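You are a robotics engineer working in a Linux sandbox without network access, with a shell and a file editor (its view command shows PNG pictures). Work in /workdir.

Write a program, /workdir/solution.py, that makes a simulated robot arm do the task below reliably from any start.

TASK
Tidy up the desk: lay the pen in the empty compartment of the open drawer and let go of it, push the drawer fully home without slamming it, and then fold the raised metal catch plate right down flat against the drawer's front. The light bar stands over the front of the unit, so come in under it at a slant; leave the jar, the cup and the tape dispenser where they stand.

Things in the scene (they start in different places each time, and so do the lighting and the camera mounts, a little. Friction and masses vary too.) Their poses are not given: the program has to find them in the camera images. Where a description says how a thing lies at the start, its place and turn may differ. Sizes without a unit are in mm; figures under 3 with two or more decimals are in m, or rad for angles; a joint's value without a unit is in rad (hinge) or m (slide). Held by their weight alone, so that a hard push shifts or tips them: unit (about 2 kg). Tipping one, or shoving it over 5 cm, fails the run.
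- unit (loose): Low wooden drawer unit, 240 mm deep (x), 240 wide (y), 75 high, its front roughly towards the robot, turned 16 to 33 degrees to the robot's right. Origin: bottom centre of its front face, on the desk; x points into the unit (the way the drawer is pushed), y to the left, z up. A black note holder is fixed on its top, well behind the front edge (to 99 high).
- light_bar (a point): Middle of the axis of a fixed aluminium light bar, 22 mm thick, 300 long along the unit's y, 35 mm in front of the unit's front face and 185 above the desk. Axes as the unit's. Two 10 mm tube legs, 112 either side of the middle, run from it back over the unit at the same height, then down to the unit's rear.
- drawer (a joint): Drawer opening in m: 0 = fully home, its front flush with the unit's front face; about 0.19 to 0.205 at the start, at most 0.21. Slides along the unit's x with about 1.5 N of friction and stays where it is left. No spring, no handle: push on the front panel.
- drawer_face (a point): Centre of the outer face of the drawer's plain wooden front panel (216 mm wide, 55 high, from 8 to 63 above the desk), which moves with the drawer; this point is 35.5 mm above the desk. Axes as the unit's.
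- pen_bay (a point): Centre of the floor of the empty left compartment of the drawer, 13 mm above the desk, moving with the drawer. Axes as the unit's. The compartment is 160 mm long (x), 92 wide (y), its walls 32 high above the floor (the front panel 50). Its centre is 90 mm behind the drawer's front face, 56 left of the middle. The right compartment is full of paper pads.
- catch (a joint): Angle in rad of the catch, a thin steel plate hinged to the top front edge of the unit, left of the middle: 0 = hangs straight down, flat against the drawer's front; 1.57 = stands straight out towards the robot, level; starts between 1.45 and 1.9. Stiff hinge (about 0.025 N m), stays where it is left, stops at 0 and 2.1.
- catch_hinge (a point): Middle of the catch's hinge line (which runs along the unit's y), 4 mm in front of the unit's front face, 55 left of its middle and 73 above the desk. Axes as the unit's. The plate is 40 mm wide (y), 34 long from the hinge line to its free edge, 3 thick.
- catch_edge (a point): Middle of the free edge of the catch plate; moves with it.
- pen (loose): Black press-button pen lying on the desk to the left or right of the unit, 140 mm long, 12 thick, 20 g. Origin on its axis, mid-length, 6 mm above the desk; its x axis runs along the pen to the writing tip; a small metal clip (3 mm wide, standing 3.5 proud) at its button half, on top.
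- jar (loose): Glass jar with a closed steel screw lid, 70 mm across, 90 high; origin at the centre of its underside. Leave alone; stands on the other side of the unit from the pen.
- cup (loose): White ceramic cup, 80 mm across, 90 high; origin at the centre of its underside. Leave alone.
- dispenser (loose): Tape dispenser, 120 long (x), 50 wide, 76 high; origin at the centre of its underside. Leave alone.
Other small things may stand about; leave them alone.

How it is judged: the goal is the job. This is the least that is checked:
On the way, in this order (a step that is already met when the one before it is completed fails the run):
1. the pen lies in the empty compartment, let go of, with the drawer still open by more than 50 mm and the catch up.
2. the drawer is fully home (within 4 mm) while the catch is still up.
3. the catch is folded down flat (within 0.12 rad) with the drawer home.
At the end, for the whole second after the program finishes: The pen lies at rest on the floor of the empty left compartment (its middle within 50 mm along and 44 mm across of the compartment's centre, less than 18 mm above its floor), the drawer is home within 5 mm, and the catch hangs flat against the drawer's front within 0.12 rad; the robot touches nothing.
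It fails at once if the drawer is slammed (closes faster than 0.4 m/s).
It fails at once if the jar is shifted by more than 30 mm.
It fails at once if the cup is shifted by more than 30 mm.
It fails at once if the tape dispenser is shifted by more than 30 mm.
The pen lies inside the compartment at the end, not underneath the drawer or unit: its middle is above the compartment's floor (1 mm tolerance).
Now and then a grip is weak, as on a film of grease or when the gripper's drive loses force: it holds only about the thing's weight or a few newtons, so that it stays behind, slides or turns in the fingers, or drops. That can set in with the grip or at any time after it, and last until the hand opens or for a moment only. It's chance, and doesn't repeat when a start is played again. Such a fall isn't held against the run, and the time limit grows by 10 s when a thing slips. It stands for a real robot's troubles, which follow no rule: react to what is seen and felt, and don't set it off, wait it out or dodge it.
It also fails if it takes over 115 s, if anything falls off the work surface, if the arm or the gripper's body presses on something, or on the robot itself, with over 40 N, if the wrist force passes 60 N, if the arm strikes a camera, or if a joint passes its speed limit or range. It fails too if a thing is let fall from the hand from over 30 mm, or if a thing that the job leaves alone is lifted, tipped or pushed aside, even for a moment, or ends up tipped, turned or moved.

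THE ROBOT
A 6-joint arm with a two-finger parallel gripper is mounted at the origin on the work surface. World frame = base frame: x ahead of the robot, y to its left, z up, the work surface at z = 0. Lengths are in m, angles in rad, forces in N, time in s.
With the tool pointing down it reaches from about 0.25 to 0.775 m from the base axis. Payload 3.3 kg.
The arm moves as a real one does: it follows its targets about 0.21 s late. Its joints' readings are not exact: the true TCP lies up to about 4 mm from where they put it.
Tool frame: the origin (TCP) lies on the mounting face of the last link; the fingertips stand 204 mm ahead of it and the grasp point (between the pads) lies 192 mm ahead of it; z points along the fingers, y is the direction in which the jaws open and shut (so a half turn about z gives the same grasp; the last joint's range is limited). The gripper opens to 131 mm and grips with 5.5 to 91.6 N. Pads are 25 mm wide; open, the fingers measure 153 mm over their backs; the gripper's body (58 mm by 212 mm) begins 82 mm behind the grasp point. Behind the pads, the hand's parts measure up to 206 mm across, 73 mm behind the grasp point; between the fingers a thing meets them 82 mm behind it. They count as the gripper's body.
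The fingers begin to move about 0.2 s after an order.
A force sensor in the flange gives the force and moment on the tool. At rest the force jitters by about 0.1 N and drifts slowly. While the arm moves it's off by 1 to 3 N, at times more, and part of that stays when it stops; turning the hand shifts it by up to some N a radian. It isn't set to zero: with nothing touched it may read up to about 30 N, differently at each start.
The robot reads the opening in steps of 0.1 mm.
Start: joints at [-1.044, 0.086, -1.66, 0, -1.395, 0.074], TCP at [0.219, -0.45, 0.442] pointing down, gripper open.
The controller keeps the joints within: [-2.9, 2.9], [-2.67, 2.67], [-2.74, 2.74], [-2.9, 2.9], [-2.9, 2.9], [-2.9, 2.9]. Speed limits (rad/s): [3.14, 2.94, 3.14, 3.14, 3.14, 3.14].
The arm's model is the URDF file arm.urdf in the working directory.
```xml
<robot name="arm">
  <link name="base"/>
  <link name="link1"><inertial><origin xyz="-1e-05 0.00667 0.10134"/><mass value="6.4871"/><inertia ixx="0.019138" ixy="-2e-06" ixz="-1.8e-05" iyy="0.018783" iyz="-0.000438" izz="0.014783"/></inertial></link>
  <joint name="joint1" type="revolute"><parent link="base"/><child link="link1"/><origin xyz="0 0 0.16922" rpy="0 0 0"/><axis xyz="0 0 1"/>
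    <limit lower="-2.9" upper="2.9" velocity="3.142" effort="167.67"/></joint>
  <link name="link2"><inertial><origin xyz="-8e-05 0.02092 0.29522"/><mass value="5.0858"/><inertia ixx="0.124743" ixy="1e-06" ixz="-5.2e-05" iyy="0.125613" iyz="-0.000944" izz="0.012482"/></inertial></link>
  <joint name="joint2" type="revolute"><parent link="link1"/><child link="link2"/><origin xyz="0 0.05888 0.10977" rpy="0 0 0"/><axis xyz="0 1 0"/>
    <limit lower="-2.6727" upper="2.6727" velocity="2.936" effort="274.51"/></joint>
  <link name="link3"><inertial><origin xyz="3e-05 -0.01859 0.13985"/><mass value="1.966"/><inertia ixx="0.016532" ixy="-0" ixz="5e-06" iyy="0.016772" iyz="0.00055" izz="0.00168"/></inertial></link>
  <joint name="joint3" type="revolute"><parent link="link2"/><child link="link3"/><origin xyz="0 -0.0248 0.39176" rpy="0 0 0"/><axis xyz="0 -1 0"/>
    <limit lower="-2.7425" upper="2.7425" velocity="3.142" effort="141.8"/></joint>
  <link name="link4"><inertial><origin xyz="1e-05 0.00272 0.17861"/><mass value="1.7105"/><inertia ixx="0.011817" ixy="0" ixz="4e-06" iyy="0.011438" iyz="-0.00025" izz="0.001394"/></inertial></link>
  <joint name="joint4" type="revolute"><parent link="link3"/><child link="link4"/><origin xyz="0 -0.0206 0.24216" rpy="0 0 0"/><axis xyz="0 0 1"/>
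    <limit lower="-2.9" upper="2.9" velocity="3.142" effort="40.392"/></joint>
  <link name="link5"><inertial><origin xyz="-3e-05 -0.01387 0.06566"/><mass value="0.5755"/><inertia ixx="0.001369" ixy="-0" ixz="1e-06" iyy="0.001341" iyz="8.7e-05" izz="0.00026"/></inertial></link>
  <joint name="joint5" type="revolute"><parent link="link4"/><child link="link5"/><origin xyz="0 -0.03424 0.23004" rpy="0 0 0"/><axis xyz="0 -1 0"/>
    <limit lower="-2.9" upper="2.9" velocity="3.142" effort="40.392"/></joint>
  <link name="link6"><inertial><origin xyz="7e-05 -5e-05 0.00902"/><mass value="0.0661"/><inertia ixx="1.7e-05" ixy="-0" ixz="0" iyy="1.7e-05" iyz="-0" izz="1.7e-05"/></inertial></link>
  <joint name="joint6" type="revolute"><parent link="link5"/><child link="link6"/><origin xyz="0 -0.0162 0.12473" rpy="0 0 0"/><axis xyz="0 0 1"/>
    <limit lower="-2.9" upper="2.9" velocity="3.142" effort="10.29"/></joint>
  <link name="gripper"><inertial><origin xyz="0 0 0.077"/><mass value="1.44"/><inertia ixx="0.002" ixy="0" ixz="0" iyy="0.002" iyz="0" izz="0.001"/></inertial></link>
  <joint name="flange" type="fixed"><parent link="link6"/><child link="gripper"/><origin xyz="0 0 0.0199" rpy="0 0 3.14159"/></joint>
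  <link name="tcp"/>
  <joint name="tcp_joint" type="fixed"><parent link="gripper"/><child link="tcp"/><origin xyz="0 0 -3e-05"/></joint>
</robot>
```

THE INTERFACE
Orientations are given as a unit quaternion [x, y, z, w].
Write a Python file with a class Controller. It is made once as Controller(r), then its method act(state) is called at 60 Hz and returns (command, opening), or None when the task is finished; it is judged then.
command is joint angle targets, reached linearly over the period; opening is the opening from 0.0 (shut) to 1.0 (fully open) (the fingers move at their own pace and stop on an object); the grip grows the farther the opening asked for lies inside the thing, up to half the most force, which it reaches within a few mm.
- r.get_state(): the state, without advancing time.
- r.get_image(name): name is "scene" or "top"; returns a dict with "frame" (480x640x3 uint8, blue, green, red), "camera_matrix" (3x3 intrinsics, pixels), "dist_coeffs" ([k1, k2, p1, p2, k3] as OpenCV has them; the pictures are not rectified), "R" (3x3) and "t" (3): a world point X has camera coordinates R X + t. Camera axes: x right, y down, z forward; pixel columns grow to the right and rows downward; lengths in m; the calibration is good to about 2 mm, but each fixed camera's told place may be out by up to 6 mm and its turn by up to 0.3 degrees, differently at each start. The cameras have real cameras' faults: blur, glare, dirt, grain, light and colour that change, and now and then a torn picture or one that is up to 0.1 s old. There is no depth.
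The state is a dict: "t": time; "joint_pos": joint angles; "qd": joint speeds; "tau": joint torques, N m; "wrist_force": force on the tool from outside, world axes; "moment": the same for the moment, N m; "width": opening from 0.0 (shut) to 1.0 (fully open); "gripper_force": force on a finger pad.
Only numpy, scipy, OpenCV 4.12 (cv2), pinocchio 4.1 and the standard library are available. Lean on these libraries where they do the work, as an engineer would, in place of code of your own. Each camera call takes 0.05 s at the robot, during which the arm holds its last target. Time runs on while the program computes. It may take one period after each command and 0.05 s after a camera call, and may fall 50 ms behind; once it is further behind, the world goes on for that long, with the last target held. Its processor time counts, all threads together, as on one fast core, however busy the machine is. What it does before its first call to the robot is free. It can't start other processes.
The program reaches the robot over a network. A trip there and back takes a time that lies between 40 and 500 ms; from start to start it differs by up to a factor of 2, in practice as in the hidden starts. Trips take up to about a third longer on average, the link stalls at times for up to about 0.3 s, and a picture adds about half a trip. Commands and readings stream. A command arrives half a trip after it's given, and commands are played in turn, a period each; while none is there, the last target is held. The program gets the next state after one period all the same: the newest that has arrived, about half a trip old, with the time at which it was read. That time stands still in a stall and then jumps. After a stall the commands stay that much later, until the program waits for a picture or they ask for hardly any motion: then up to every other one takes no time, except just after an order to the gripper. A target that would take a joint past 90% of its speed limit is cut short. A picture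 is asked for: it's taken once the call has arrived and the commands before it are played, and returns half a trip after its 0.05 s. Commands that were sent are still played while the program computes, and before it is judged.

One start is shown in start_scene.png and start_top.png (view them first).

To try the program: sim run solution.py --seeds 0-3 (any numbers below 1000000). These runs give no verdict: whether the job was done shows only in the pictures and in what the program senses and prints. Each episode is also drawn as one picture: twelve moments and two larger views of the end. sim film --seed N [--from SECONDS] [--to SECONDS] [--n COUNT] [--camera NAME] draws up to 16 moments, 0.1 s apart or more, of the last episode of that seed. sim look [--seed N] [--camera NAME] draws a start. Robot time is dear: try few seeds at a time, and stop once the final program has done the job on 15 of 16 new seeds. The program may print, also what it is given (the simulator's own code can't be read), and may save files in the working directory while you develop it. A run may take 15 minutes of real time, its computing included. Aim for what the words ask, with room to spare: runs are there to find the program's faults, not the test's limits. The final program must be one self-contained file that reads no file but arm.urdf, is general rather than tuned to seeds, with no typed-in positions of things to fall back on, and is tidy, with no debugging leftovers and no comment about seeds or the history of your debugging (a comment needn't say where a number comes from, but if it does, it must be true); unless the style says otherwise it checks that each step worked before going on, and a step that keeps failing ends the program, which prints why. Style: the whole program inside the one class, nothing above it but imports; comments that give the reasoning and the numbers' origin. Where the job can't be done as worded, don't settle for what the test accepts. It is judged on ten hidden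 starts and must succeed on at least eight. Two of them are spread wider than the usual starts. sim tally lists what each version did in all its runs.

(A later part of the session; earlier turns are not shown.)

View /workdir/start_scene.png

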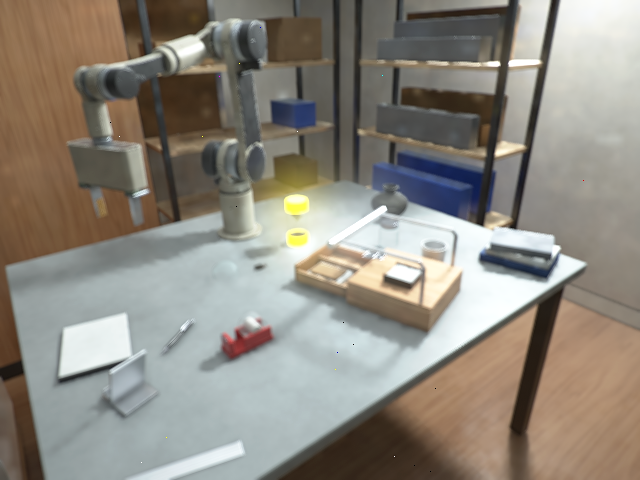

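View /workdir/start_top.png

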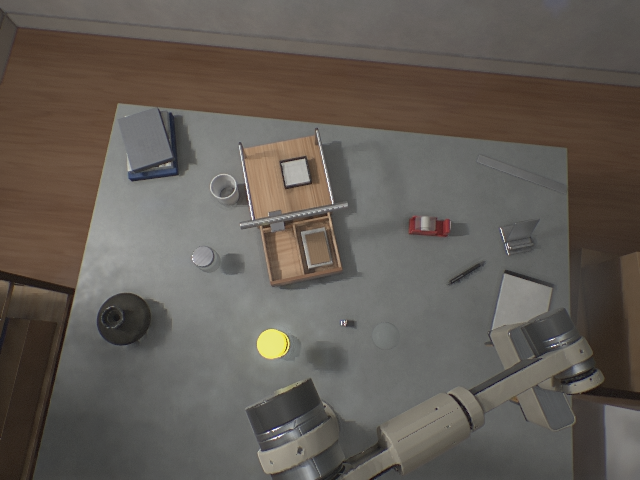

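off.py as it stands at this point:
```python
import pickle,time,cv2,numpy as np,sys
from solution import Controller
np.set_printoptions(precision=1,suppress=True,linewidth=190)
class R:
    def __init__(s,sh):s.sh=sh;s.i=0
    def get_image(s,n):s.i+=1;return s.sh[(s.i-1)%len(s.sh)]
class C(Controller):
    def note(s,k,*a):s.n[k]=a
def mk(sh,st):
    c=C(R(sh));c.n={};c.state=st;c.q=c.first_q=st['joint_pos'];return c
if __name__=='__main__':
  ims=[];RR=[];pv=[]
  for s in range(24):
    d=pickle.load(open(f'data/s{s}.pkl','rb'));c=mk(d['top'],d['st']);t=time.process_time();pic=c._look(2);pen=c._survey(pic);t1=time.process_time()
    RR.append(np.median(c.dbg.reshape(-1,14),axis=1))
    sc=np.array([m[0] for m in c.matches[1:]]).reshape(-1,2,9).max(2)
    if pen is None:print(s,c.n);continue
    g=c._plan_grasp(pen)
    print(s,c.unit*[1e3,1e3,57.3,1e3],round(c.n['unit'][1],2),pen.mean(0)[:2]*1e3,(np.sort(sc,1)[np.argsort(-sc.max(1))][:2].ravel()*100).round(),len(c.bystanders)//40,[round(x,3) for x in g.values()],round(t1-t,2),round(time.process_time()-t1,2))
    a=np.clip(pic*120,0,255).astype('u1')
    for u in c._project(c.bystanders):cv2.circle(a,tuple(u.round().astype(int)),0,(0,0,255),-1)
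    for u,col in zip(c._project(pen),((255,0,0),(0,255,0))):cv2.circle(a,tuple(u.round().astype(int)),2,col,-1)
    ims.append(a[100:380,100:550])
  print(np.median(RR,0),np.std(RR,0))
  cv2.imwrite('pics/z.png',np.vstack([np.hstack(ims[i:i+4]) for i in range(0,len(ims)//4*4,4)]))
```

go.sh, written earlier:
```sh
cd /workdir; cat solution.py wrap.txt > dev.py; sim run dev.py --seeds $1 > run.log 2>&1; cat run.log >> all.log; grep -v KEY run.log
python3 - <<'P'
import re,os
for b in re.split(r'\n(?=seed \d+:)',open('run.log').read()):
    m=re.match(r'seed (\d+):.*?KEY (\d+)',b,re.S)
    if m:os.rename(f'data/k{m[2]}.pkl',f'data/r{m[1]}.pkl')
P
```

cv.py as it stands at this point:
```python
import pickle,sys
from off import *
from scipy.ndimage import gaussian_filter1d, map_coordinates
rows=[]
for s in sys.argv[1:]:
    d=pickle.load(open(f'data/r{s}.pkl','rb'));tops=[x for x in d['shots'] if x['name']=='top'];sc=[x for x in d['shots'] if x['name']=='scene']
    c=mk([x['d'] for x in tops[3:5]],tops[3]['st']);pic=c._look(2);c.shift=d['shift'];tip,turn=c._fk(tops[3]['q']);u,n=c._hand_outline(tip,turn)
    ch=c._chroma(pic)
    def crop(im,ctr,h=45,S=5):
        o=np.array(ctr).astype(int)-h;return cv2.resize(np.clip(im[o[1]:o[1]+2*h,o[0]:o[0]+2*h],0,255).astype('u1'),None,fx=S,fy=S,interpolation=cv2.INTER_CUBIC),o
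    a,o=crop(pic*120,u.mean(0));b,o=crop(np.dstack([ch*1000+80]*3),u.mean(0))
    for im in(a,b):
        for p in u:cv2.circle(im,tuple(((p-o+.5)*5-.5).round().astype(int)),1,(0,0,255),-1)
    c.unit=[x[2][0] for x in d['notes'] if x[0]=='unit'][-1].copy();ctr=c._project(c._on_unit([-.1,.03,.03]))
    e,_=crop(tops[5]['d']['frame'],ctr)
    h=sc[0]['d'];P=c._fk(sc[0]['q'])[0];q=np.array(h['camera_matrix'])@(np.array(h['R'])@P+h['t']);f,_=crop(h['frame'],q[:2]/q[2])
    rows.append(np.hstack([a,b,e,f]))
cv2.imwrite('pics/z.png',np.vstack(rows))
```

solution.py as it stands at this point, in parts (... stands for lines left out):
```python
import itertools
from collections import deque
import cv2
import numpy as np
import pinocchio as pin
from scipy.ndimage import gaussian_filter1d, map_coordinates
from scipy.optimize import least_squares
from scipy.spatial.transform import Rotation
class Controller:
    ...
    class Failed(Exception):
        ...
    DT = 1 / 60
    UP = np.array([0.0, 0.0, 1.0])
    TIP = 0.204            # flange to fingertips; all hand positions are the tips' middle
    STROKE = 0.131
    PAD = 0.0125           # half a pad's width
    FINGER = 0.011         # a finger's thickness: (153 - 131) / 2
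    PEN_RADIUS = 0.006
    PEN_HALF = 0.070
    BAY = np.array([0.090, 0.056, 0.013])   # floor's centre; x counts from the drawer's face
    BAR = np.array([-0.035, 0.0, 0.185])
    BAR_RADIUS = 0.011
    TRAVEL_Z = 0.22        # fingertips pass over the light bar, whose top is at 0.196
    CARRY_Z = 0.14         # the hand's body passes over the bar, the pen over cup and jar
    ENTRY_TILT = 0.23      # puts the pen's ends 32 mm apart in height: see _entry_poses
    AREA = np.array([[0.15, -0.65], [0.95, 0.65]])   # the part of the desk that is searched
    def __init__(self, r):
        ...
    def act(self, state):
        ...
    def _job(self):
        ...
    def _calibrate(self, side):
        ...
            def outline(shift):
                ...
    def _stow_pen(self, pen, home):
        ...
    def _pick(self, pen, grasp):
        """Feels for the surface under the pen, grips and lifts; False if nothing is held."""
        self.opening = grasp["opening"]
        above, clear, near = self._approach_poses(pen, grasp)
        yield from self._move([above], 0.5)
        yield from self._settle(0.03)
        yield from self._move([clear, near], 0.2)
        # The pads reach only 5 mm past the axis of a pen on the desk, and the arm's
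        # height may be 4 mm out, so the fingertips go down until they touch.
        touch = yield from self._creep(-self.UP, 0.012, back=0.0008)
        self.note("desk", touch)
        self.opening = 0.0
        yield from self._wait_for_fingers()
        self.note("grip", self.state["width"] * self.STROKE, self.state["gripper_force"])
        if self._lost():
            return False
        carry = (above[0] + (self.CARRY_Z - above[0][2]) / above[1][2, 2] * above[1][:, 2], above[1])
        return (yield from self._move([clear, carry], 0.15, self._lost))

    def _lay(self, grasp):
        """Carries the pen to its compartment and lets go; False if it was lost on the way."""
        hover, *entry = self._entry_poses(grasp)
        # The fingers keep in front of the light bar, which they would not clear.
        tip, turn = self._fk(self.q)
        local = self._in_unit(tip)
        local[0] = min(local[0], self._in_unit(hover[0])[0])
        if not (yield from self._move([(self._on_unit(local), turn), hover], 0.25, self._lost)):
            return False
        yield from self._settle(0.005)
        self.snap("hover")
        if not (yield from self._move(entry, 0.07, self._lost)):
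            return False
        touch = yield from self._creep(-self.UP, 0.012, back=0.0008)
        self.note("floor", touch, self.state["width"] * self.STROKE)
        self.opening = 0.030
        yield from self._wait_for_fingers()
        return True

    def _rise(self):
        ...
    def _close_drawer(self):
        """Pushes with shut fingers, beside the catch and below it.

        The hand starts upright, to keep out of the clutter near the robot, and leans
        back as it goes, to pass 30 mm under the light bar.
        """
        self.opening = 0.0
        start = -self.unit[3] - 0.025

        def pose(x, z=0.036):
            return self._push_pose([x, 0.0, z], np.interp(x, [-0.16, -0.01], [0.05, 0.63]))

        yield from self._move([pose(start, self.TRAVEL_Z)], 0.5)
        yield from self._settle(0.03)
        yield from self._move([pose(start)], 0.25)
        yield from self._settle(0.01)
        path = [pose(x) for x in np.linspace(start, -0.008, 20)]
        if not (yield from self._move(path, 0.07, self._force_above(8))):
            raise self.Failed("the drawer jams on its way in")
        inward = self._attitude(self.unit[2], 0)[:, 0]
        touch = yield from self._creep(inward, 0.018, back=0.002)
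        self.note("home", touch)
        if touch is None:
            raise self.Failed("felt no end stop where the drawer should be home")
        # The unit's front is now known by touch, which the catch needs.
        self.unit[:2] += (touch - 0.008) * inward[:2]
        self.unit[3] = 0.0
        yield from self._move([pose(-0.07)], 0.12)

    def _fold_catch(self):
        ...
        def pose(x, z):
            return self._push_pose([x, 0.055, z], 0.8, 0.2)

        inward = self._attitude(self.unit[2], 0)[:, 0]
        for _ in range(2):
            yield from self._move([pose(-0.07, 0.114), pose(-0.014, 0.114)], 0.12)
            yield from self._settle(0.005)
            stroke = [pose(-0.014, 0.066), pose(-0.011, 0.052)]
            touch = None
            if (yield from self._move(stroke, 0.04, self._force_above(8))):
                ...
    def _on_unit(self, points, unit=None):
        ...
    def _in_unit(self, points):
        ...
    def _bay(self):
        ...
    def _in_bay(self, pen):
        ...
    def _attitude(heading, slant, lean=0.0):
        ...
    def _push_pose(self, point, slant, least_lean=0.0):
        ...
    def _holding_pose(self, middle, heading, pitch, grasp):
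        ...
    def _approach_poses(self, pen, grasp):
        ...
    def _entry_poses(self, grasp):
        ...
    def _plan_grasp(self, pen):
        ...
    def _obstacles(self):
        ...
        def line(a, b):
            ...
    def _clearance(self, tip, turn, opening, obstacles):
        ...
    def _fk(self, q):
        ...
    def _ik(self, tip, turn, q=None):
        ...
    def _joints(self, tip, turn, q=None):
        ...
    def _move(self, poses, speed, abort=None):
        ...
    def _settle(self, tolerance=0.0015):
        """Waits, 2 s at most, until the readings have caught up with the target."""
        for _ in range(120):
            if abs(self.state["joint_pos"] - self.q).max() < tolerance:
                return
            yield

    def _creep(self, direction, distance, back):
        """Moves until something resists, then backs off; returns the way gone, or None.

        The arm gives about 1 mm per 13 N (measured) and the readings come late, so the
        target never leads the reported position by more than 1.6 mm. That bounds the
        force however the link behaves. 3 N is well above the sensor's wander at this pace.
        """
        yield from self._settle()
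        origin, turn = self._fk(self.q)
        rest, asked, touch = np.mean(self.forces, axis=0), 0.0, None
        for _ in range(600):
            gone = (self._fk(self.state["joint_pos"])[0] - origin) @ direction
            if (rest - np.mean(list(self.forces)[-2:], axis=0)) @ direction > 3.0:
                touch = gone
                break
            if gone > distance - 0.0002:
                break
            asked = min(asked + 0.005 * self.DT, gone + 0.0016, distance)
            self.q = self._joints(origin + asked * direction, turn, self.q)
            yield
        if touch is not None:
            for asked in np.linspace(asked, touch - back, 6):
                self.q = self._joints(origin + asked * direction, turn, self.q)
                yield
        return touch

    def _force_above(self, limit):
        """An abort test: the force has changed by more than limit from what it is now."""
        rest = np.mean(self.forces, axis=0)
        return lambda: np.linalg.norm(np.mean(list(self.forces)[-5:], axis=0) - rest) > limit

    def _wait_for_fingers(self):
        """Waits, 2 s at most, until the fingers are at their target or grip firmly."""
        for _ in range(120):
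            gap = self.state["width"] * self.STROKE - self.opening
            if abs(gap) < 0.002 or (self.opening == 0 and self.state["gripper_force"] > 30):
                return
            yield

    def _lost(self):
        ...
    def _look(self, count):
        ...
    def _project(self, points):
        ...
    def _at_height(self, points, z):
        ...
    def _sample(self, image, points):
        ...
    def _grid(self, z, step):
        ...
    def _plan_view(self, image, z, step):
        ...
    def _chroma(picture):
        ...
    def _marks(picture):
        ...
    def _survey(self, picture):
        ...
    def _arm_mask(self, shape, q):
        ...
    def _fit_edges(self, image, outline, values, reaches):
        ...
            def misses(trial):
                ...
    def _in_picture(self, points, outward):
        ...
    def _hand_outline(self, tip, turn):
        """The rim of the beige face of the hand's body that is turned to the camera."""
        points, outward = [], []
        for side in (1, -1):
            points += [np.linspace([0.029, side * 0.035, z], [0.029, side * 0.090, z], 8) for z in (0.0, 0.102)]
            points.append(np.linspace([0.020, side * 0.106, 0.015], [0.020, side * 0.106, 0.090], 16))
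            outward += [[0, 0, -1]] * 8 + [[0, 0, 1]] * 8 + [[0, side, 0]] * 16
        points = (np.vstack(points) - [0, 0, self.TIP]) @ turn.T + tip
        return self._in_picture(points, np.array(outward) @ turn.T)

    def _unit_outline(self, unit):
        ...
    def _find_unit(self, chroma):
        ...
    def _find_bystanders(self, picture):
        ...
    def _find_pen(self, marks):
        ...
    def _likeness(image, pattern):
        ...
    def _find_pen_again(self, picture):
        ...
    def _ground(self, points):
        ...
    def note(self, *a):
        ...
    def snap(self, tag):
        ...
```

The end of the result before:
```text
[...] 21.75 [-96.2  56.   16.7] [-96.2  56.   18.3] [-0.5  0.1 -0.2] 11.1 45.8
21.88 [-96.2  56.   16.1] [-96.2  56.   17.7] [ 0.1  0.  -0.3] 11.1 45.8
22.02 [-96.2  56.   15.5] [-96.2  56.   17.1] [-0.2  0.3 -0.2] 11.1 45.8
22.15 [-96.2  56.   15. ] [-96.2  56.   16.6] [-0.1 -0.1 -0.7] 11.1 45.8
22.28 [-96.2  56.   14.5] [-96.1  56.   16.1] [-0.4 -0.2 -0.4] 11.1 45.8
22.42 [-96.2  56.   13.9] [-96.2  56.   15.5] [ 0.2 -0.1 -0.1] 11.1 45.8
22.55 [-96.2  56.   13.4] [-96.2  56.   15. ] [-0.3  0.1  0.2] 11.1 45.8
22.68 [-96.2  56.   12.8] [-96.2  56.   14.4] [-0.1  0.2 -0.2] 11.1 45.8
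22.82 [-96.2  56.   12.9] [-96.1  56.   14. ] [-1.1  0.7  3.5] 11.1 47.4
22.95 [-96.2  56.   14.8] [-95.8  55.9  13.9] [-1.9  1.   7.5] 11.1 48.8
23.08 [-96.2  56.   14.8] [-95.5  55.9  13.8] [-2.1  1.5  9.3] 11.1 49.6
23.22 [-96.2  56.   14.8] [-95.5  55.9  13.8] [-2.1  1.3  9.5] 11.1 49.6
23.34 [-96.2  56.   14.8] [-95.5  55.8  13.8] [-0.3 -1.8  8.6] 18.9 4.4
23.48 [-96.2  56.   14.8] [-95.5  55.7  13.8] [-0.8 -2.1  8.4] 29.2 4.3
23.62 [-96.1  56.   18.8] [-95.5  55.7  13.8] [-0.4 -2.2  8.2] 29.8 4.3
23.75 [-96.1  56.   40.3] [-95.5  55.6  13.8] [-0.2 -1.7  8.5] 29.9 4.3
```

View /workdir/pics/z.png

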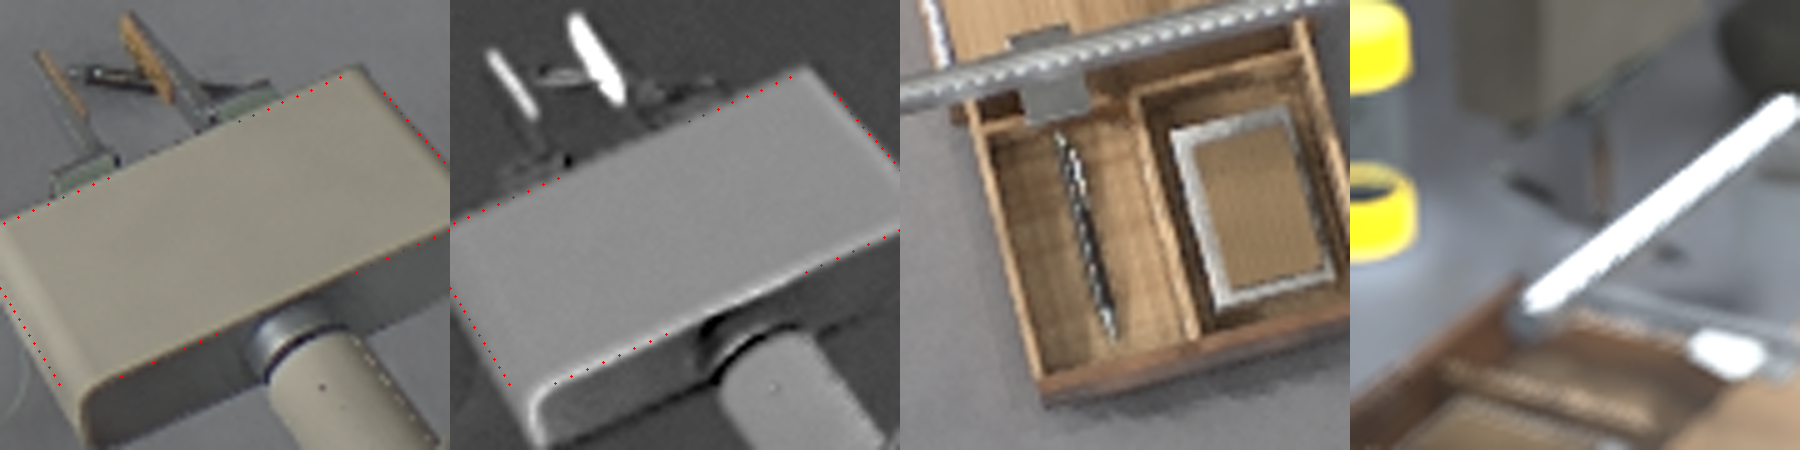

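```bash
cd /workdir; python3 - <<'E'
s=open('solution.py').read()
s=s.replace('''            points.append(np.linspace([0.020, side * 0.106, 0.015], [0.020, side * 0.106, 0.090], 16))
''','''            # An end that the camera can see is beige too, out to its farther, rounded edge.
            x = -0.020 if (self.eye - tip) @ turn[:, 1] * side > 0.106 else 0.020
            points.append(np.linspace([x, side * 0.106, 0.015], [x, side * 0.106, 0.090], 16))
''')
a=s.index('    def _creep(');b=s.index('    def _wait_for_fingers')
s=s[:a]+'''    def _creep(self, direction, distance):
        """Moves until something resists, then eases off.

        Returns the way gone at the touch (None if there was none) and at the farthest.
        The arm gives about 1 mm per 13 N (measured) and the readings come late, so the
        target never leads the reported position by more than 1.6 mm. That bounds the
        force however the link behaves.
        """
        yield from self._settle()
        origin, turn = self._fk(self.q)

        def gone():
            return (self._fk(self.state["joint_pos"])[0] - origin) @ direction

        resisted, asked = self._resistance(0.5, 4.0), 0.0
        for _ in range(600):
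            if resisted() or gone() > distance - 0.0002:
                break
            asked = min(asked + 0.005 * self.DT, gone() + 0.0016, distance)
            self.q = self._joints(origin + asked * direction, turn, self.q)
            yield
        farthest = gone()
        if not resisted():
            return None, farthest
        touch = farthest
        self.q = self._joints(origin + (touch - 0.001) * direction, turn, self.q)
        # The commands already on their way still push on for a moment.
        for _ in range(30):
            yield
            farthest = max(farthest, gone())
        return touch, farthest

    def _resistance(self, on_pad, on_wrist):
        """A test for whether the force on a pad or on the wrist has risen by so much since now.

        The pad's reading is quiet and shows about half of a push on the fingertips; the
        wrist's wanders by up to 3 N but feels the rest of the hand too.
        """
        pad, wrist = self.state["gripper_force"], np.mean(self.forces, axis=0)
        return lambda: (self.state["gripper_force"] > pad + on_pad
                        or np.linalg.norm(np.mean(list(self.forces)[-3:], axis=0) - wrist) > on_wrist)

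    def _jam(self):
        """A test for whether the push has stayed well above its own running friction."""
        pushes = []

        def jammed():
            if self.state["gripper_force"] > 0.2:
                pushes.append(self.state["gripper_force"])
            return len(pushes) > 30 and min(pushes[-8:]) > np.median(pushes) + 0.6

        return jammed

'''+s[b:]
s=s.replace("touch = yield from self._creep(-self.UP, 0.012, back=0.0008)","touch, _ = yield from self._creep(-self.UP, 0.012)")
a=s.index("        if not (yield from self._move(path, 0.07");b=s.index("        self.unit[3] = 0.0")
s=s[:a]+'''        if not (yield from self._move(path, 0.07, self._jam())):
            raise self.Failed("the drawer jams on its way in")
        inward = self._attitude(self.unit[2], 0)[:, 0]
        touch, farthest = yield from self._creep(inward, 0.020)
        self.note("home", touch - 0.010, farthest - touch)
        if touch is None:
            raise self.Failed("felt no end stop where the drawer should be home")
        # The unit slides under a few newtons, so its front is where the fingers got to.
        self.unit[:2] += (farthest - 0.010) * inward[:2]
'''+s[b:]
s=s.replace("np.linspace(start, -0.008, 20)","np.linspace(start, -0.010, 20)")
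s=s.replace("self._force_above(8))):\n                touch = yield from self._creep(inward, 0.012, back=0.002)","self._resistance(3.0, 8.0))):\n                touch, _ = yield from self._creep(inward, 0.012)")
open('solution.py','w').write(s)
E
bash go.sh 4,18,11,15; python3 cv.py 4 18 11 15
```

View /workdir/pics/z.png

```text
seed 4: ran (54.92 s, 2.56 s of it while the program computed)
  peaks (forces smoothed over 0.04 s; joint_speed as a share of its limit): {'wrist_N': 15.97, 'joint_speed': 0.51}
  printed:
      0.0 unit [615.8 107.6 304.3 198.3] 1.0
      0.0 pen 0.6936 [376.9 214.3   6.  516.7 221.7   6. ]
      5.2 calib [-2.4  2.5] 0.5156
      5.2 unit [624.4 100.3 298.5 198. ] 1.0
      5.2 pen 0.6883 [384.9 209.1   6.  524.9 212.8   6. ]
      5.2 grasp {'sense': 1.0, 'slant': 0.23, 'offset': -0.012, 'opening': 0.044, 'room': 0.015}
     14.6 desk 0.0075
     15.3 grip 0.0112 46.4271
     26.0 floor 0.0077 0.0111
     29.4 pen 0.7166 [445.1  92.2   6.  577.  138.9   6. ]
     29.4 inbay [-68.  -11.2   6.   70.6  -5.4   6. ]
     42.5 home 0.0 0.0009
     51.2 catch 0.0065
    Done at 52.5 s: pen stowed, drawer home, catch flat
seed 18: ran (56.43 s, 2.65 s of it while the program computed)
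  peaks (forces smoothed over 0.04 s; joint_speed as a share of its limit): {'wrist_N': 9.6, 'joint_speed': 0.51}
  printed:
      0.0 unit [624.6  79.2 299.1 203.4] 1.0
      0.0 pen 0.6399 [475.  390.9   6.  535.2 264.6   6. ]
      5.2 calib [-3.1  0.6] 0.7031
      5.2 unit [626.8  69.6 299.  203.6] 0.9841
      5.2 pen 0.642 [475.9 381.4   6.  539.5 256.7   6. ]
      5.2 grasp {'sense': 1.0, 'slant': 0.45, 'offset': 0.002, 'opening': 0.044, 'room': 0.016}
     14.3 desk 0.0071
     15.0 grip 0.0108 46.4473
     26.9 floor 0.008 0.0107
     30.2 pen 0.8269 [439.8  63.2   6.  573.  106.4   6. ]
     30.2 inbay [-68.9  -7.2   6.   69.7  -5.1   6. ]
     43.8 home 0.0003 0.001
     52.7 catch 0.0066
    Done at 53.9 s: pen stowed, drawer home, catch flat
seed 11: ran (48.9 s, 2.89 s of it while the program computed)
  peaks (forces smoothed over 0.04 s; joint_speed as a share of its limit): {'wrist_N': 11.09, 'joint_speed': 0.51}
  printed:
      0.0 unit [576.  -96.5 286.3 191.2] 0.8175
      0.0 pen 0.7158 [457.  216.4   6.  590.1 173.1   6. ]
      4.5 calib [-2.6  3.8] 0.5156
      4.5 unit [ 589.3 -104.1  286.   192.2] 0.8254
      4.5 pen 0.7148 [469.8 209.2   6.  602.9 165.9   6. ]
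      4.5 grasp {'sense': 1.0, 'slant': 0.23, 'offset': 0.002, 'opening': 0.044, 'room': 0.016}
     12.6 desk 0.0075
     13.2 grip 0.0111 46.1442
     23.7 floor 0.0076 0.0111
     26.8 pen 0.841 [ 414.3 -108.7    6.   548.5  -68.9    6. ]
     26.8 inbay [-68.4  -9.6   6.   70.3  -9.3   6. ]
     37.3 home -0.0063 0.0009
     45.7 catch 0.0078
    Done at 46.9 s: pen stowed, drawer home, catch flat
seed 15: ran (53.88 s, 3.03 s of it while the program computed)
  peaks (forces smoothed over 0.04 s; joint_speed as a share of its limit): {'wrist_N': 12.68, 'joint_speed': 0.51}
  printed:
      0.0 unit [629.4 -35.6 291.2 198.1] 0.9841
      0.0 pen 0.7953 [ 386.  -148.2    6.   462.3 -265.6    6. ]
      4.8 calib [-0.2  0.3] 0.9531
      4.8 unit [630.2 -36.2 291.4 198.1] 0.9841
      4.8 pen 0.7917 [ 386.5 -149.6    6.   462.8 -267.     6. ]
      4.8 grasp {'sense': -1.0, 'slant': 0.23, 'offset': 0.002, 'opening': 0.044, 'room': 0.014}
     14.2 desk 0.0071
     14.9 grip 0.0111 45.9733
     26.4 floor 0.0077 0.0111
     29.8 pen 0.8866 [585.7  11.4   6.  451.5 -28.3   6. ]
     29.8 inbay [ 76.    3.3   6.  -62.7   3.8   6. ]
     41.0 home -0.007 0.0013
     50.2 catch 0.0074
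    Done at 51.4 s: pen stowed, drawer home, catch flat
seed 4 drawn, picture: /workdir/pics/film_34_4.png
seed 11 drawn, picture: /workdir/pics/film_34_11.png
seed 15 drawn, picture: /workdir/pics/film_34_15.png
seed 18 drawn, picture: /workdir/pics/film_34_18.png
4 run
```

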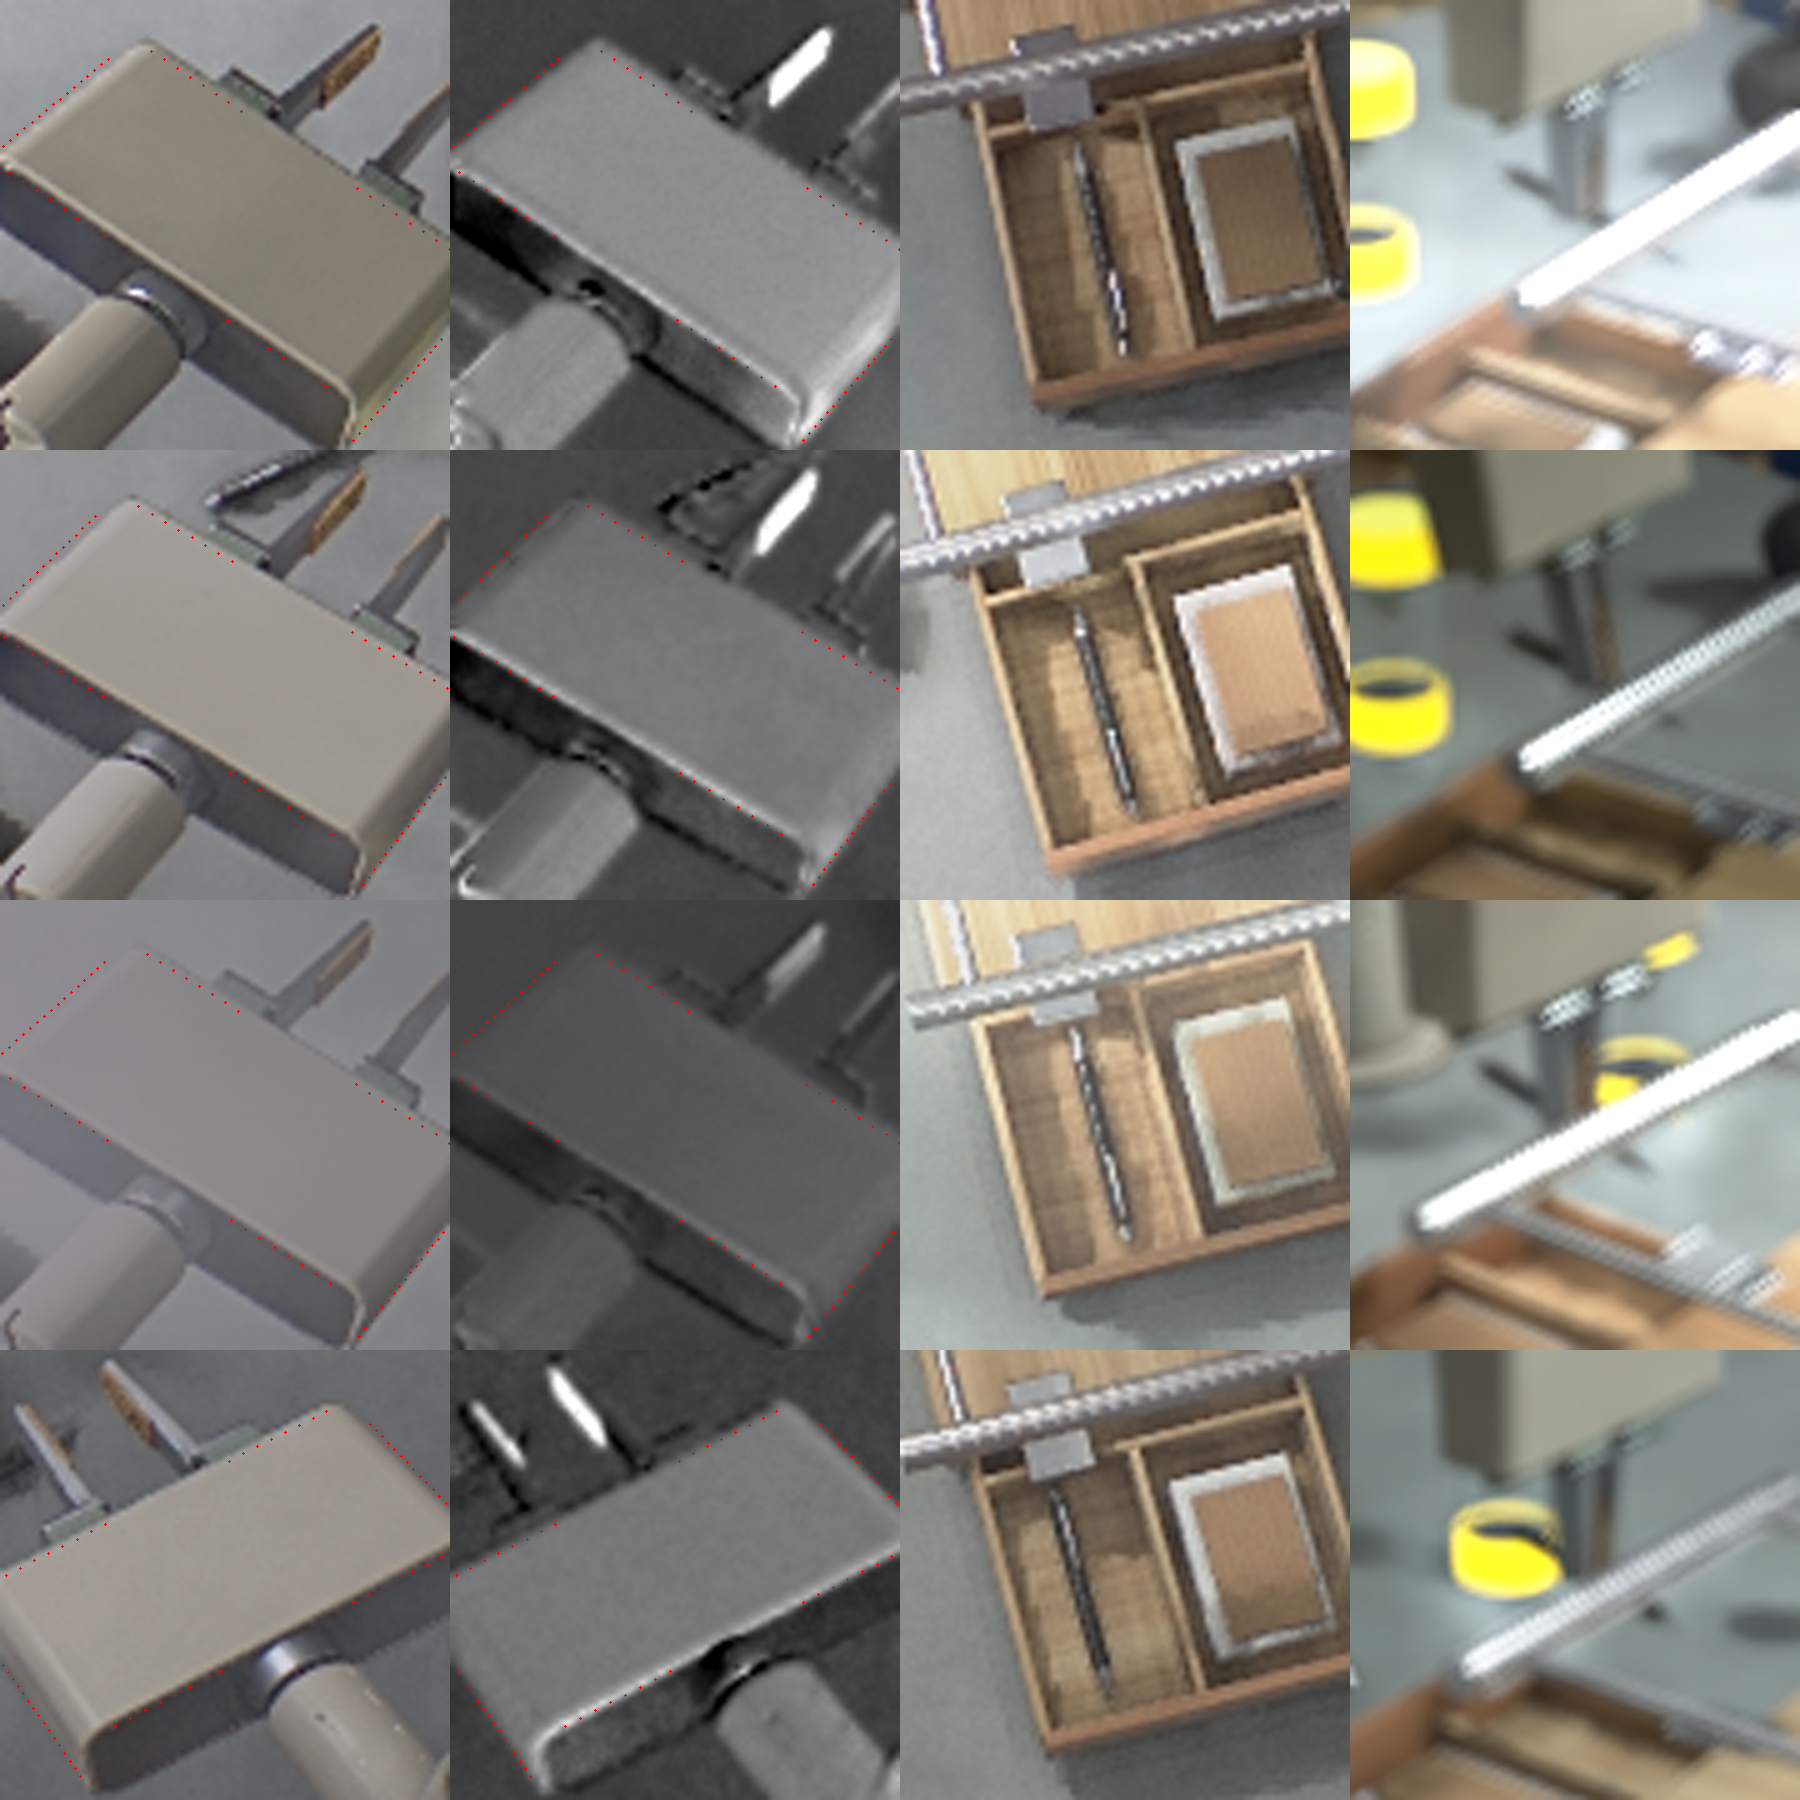

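```bash
cd /workdir; cat > cv2_.py <<'E'
import pickle,sys
from off import *
from scipy.ndimage import gaussian_filter1d, map_coordinates
rows=[]
for s in sys.argv[1:]:
    d=pickle.load(open(f'data/r{s}.pkl','rb'));tops=[x for x in d['shots'] if x['name']=='top']
    c=mk([x['d'] for x in tops[3:5]],tops[3]['st']);pic=c._look(2);c.shift=d['shift'];tip,turn=c._fk(tops[3]['q']);ch=c._chroma(pic)
    W=lambda x,y,z:np.stack(np.broadcast_arrays(x,y,z-.204),-1)@turn.T+tip
    def edge(P,axis,vals,sg,im=ch):
        g=gaussian_filter1d(c._sample(im,P).mean(1),4,order=1,mode='nearest')*sg;return vals[g.argmax()]*1e3
    t=np.arange(-.015,.015,.00025);ys=np.r_[np.linspace(-.09,-.04,20),np.linspace(.04,.09,20)];zs=np.linspace(.015,.085,30)
    out=[edge(W(.029,ys[None],t[:,None]),0,t,1),edge(W(.029,ys[None],.1+t[:,None]),0,.1+t,-1)]
    ey=(c.eye-tip)@turn;sd=np.sign(ey[1])
    out+=[edge(W(-.02,sd*(.106+t[:,None]),zs[None]),0,.106+t,-1),edge(W(.02,-sd*(.106+t[:,None]),zs[None]),0,.106+t,-1)]
    # pad facing the camera
    out+=[edge(W(np.linspace(-.008,.008,9)[None],-sd*.022,.204+t[:,None]),0,.204+t,-1),edge(W(np.linspace(-.008,.008,9)[None],-sd*.022,.155+t[:,None]),0,.155+t,1)]
    print(s,np.array(out),ey*1e3,tops[3]['st']['width']*131)
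    S=12;o=c._project(W(0.,0.,np.array(.16))).astype(int)-25;a=cv2.resize(np.clip(pic[o[1]:o[1]+50,o[0]:o[0]+50]*130,0,255).astype('u1'),None,fx=S,fy=S,interpolation=cv2.INTER_CUBIC)
    import itertools
    for k in(1,-1):
        V=np.array(list(itertools.product((-.0125,.0125),(k*.022,k*.033),(.119,.204))));u=(c._project(W(*V.T))-o+.5)*S-.5
        for p in range(8):
            for j in(1,2,4):
                if not p&j:cv2.line(a,tuple(u[p].round().astype(int)),tuple(u[p|j].round().astype(int)),(0,0,255),1)
    rows.append(a)
rows+=[rows[0]*0]*(-len(rows)%3)
cv2.imwrite('pics/z.png',np.vstack([np.hstack(rows[i:i+3]) for i in range(0,len(rows),3)]))
E
python3 cv2_.py 4 18 11 15 7
```

View /workdir/pics/z.png

```text
4 [  0.  107.8 105.3 103.8 209.5 158.2] [ 924.3  303.  -767. ] 44.03948772678763
18 [  0.  106.3 105.8 104.8 210.  157.2] [ 935.3  297.3 -751.3] 44.03948772678763
11 [ -0.2 106.  105.8 103.  210.8 160.5] [ 931.8  295.8 -768.9] 44.03948772678763
15 [ -0.5 104.  105.  105.3 206.8 155.5] [ 931.3 -306.9 -760.5] 44.03948772678763
7 [ -1.5 103.5 102.  106.  203.2 150.2] [ 904.9 -300.3 -760.9] 44.03948772678763
```

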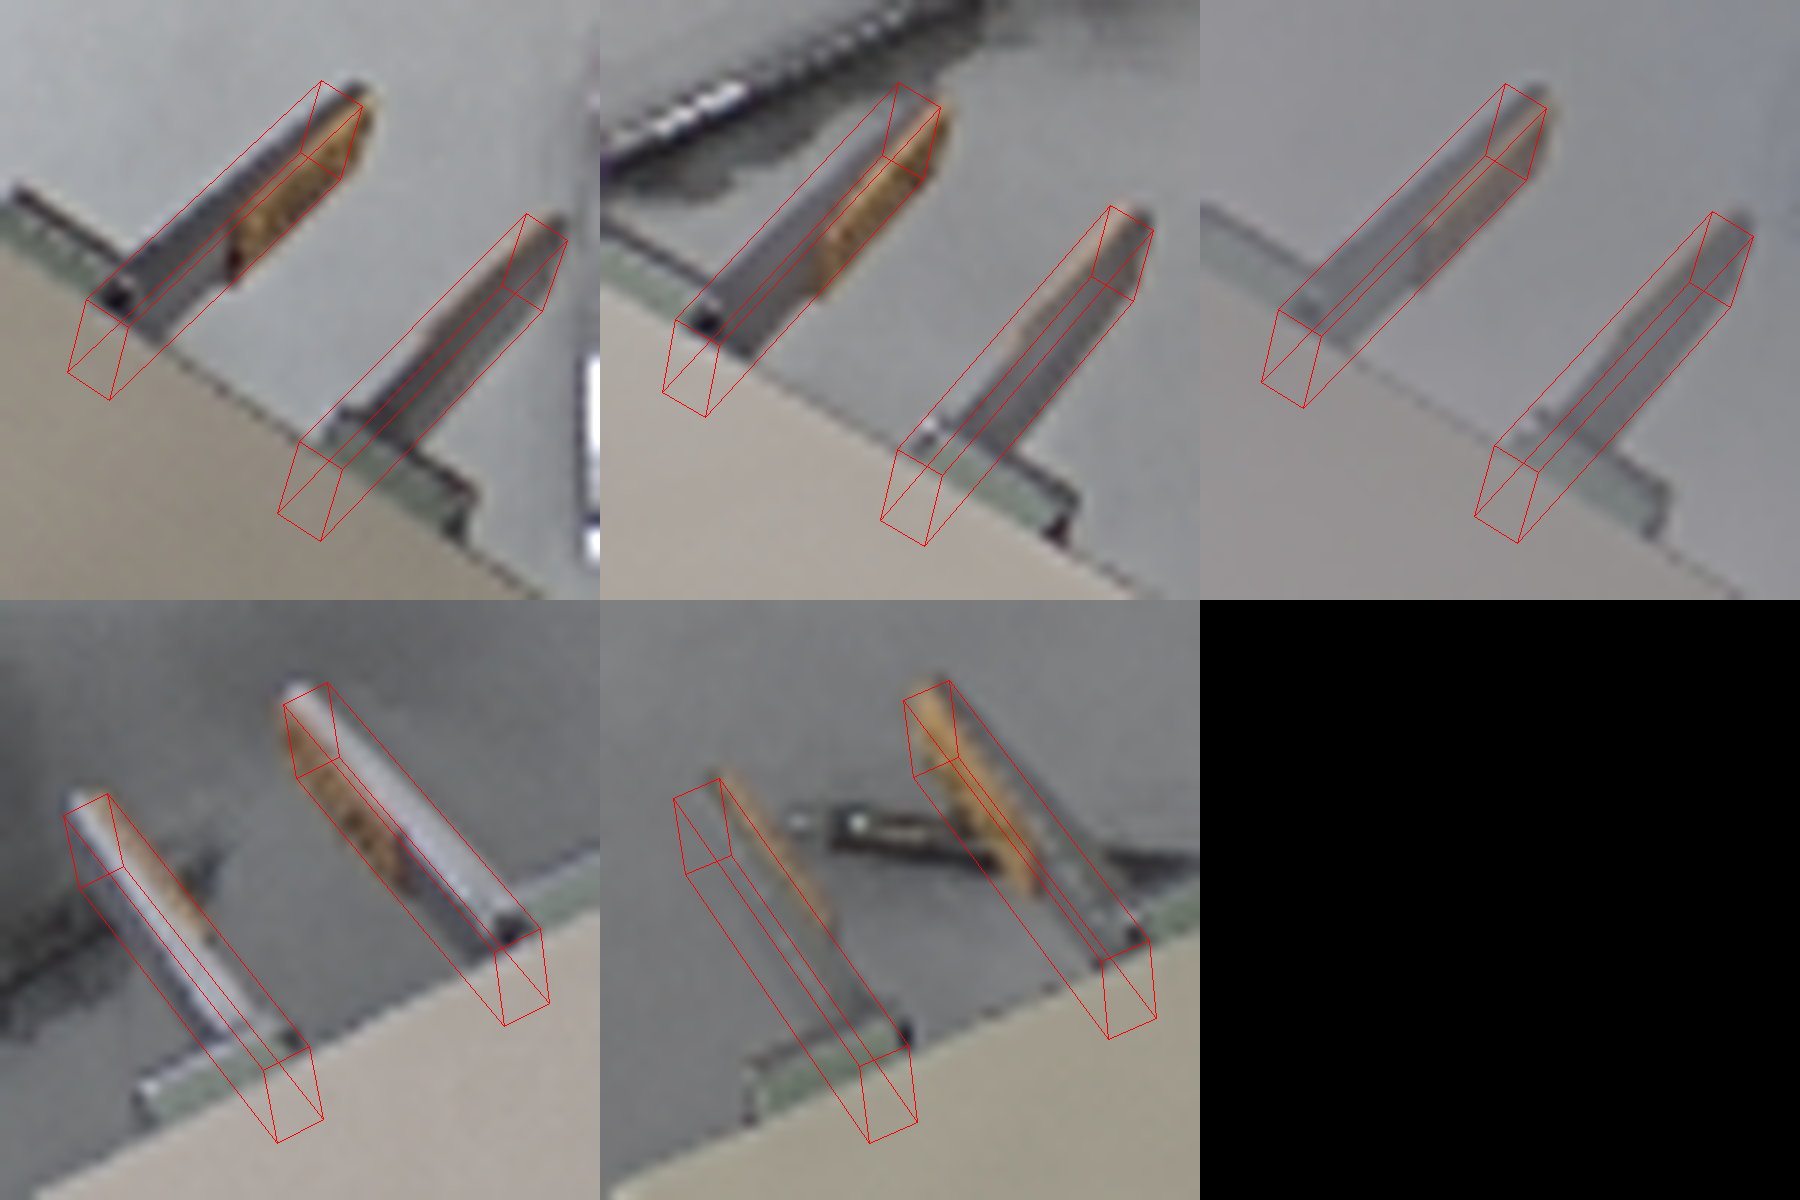

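```bash
cd /workdir; python3 - <<'E'
s=open('solution.py').read()
s=s.replace("for z in (0.0, 0.102)]","for z in (-0.0045, 0.1015)]").replace("[x, side * 0.106, 0.015], [x, side * 0.106, 0.090]","[x, side * 0.105, 0.010], [x, side * 0.105, 0.085]")
open('solution.py','w').write(s)
E
cat > ce.py <<'E'
import pickle,sys
from off import *
A=[]
for s in sys.argv[1:]:
    d=pickle.load(open(f'data/r{s}.pkl','rb'));tops=[x for x in d['shots'] if x['name']=='top'];N={k:a for k,t,a in d['notes']}
    c=mk([x['d'] for x in tops[3:5]],tops[3]['st']);ch=c._chroma(c._look(2));tip,turn=c._fk(tops[3]['q'])
    def outline(sh):
        p,n=c._hand_outline(tip,turn);return p+sh,n
    sh,ag=c._fit_edges(ch,outline,np.zeros(2),(7,3));res=np.median(c.dbg.reshape(-1,8),1)
    c.robot=R([x['d'] for x in tops[:3]]);pic=c._look(3);U={}
    for k,v in(('raw',np.zeros(2)),('old',d['shift']),('new',sh)):c.shift=v;U[k]=c._find_unit(c._chroma(pic))
    c.unit=U['old'];hx=N['home'][0]-(.008 if s=='7' else 0);true=np.array([hx-.0003,-N['inbay'][0][:,1].mean()])
    e={k:(c._in_unit(np.r_[U[k][:2],0])[:2]-true)*1e3 for k in U};A.append(np.r_[e['raw'],e['new']])
    print(s,np.sign(tip[1]),sh,round(ag,2),res,'err raw',e['raw'],'new',e['new'],'along',round(N['inbay'][0][:,0].mean()*1e3,1))
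print(np.mean(A,0),np.std(A,0))
E
python3 ce.py 4 18 11 15 7
```

```text
4 1.0 [-0.9  1.3] 0.95 [-0.2 -0.1  0.1  0.6 -0.  -0.6  0.3  0.8] err raw [-5.8  1.1] new [-2.3 -2.9] along 1.3
18 1.0 [-1.9 -0.6] 0.94 [ 0.  -0.2 -0.3  0.2 -0.1  0.1  0.1  0.3] err raw [0.7 3.6] new [-2.4 -1.6] along 0.4
11 1.0 [-1.3  2.8] 0.86 [ 0.1 -0.1 -0.1  0.1 -0.   0.1  0.5  0.6] err raw [-4.1  1.5] new [ 4.2 -4.5] along 0.9
15 -1.0 [-0.9 -0.7] 1.0 [ 0.3  0.5  0.   0.4  0.   0.5 -0.   0.2] err raw [6.7 4.4] new [4.  2.1] along 6.6
7 -1.0 [0.2 0.1] 0.89 [ 0.5  0.  -0.   0.5 -0.   0.5  0.8  1. ] err raw [-1.1 -1.4] new [-0.7 -0.9] along 9.4
[-0.7  1.9  0.5 -1.6] [4.3 2.  2.9 2.2]
```

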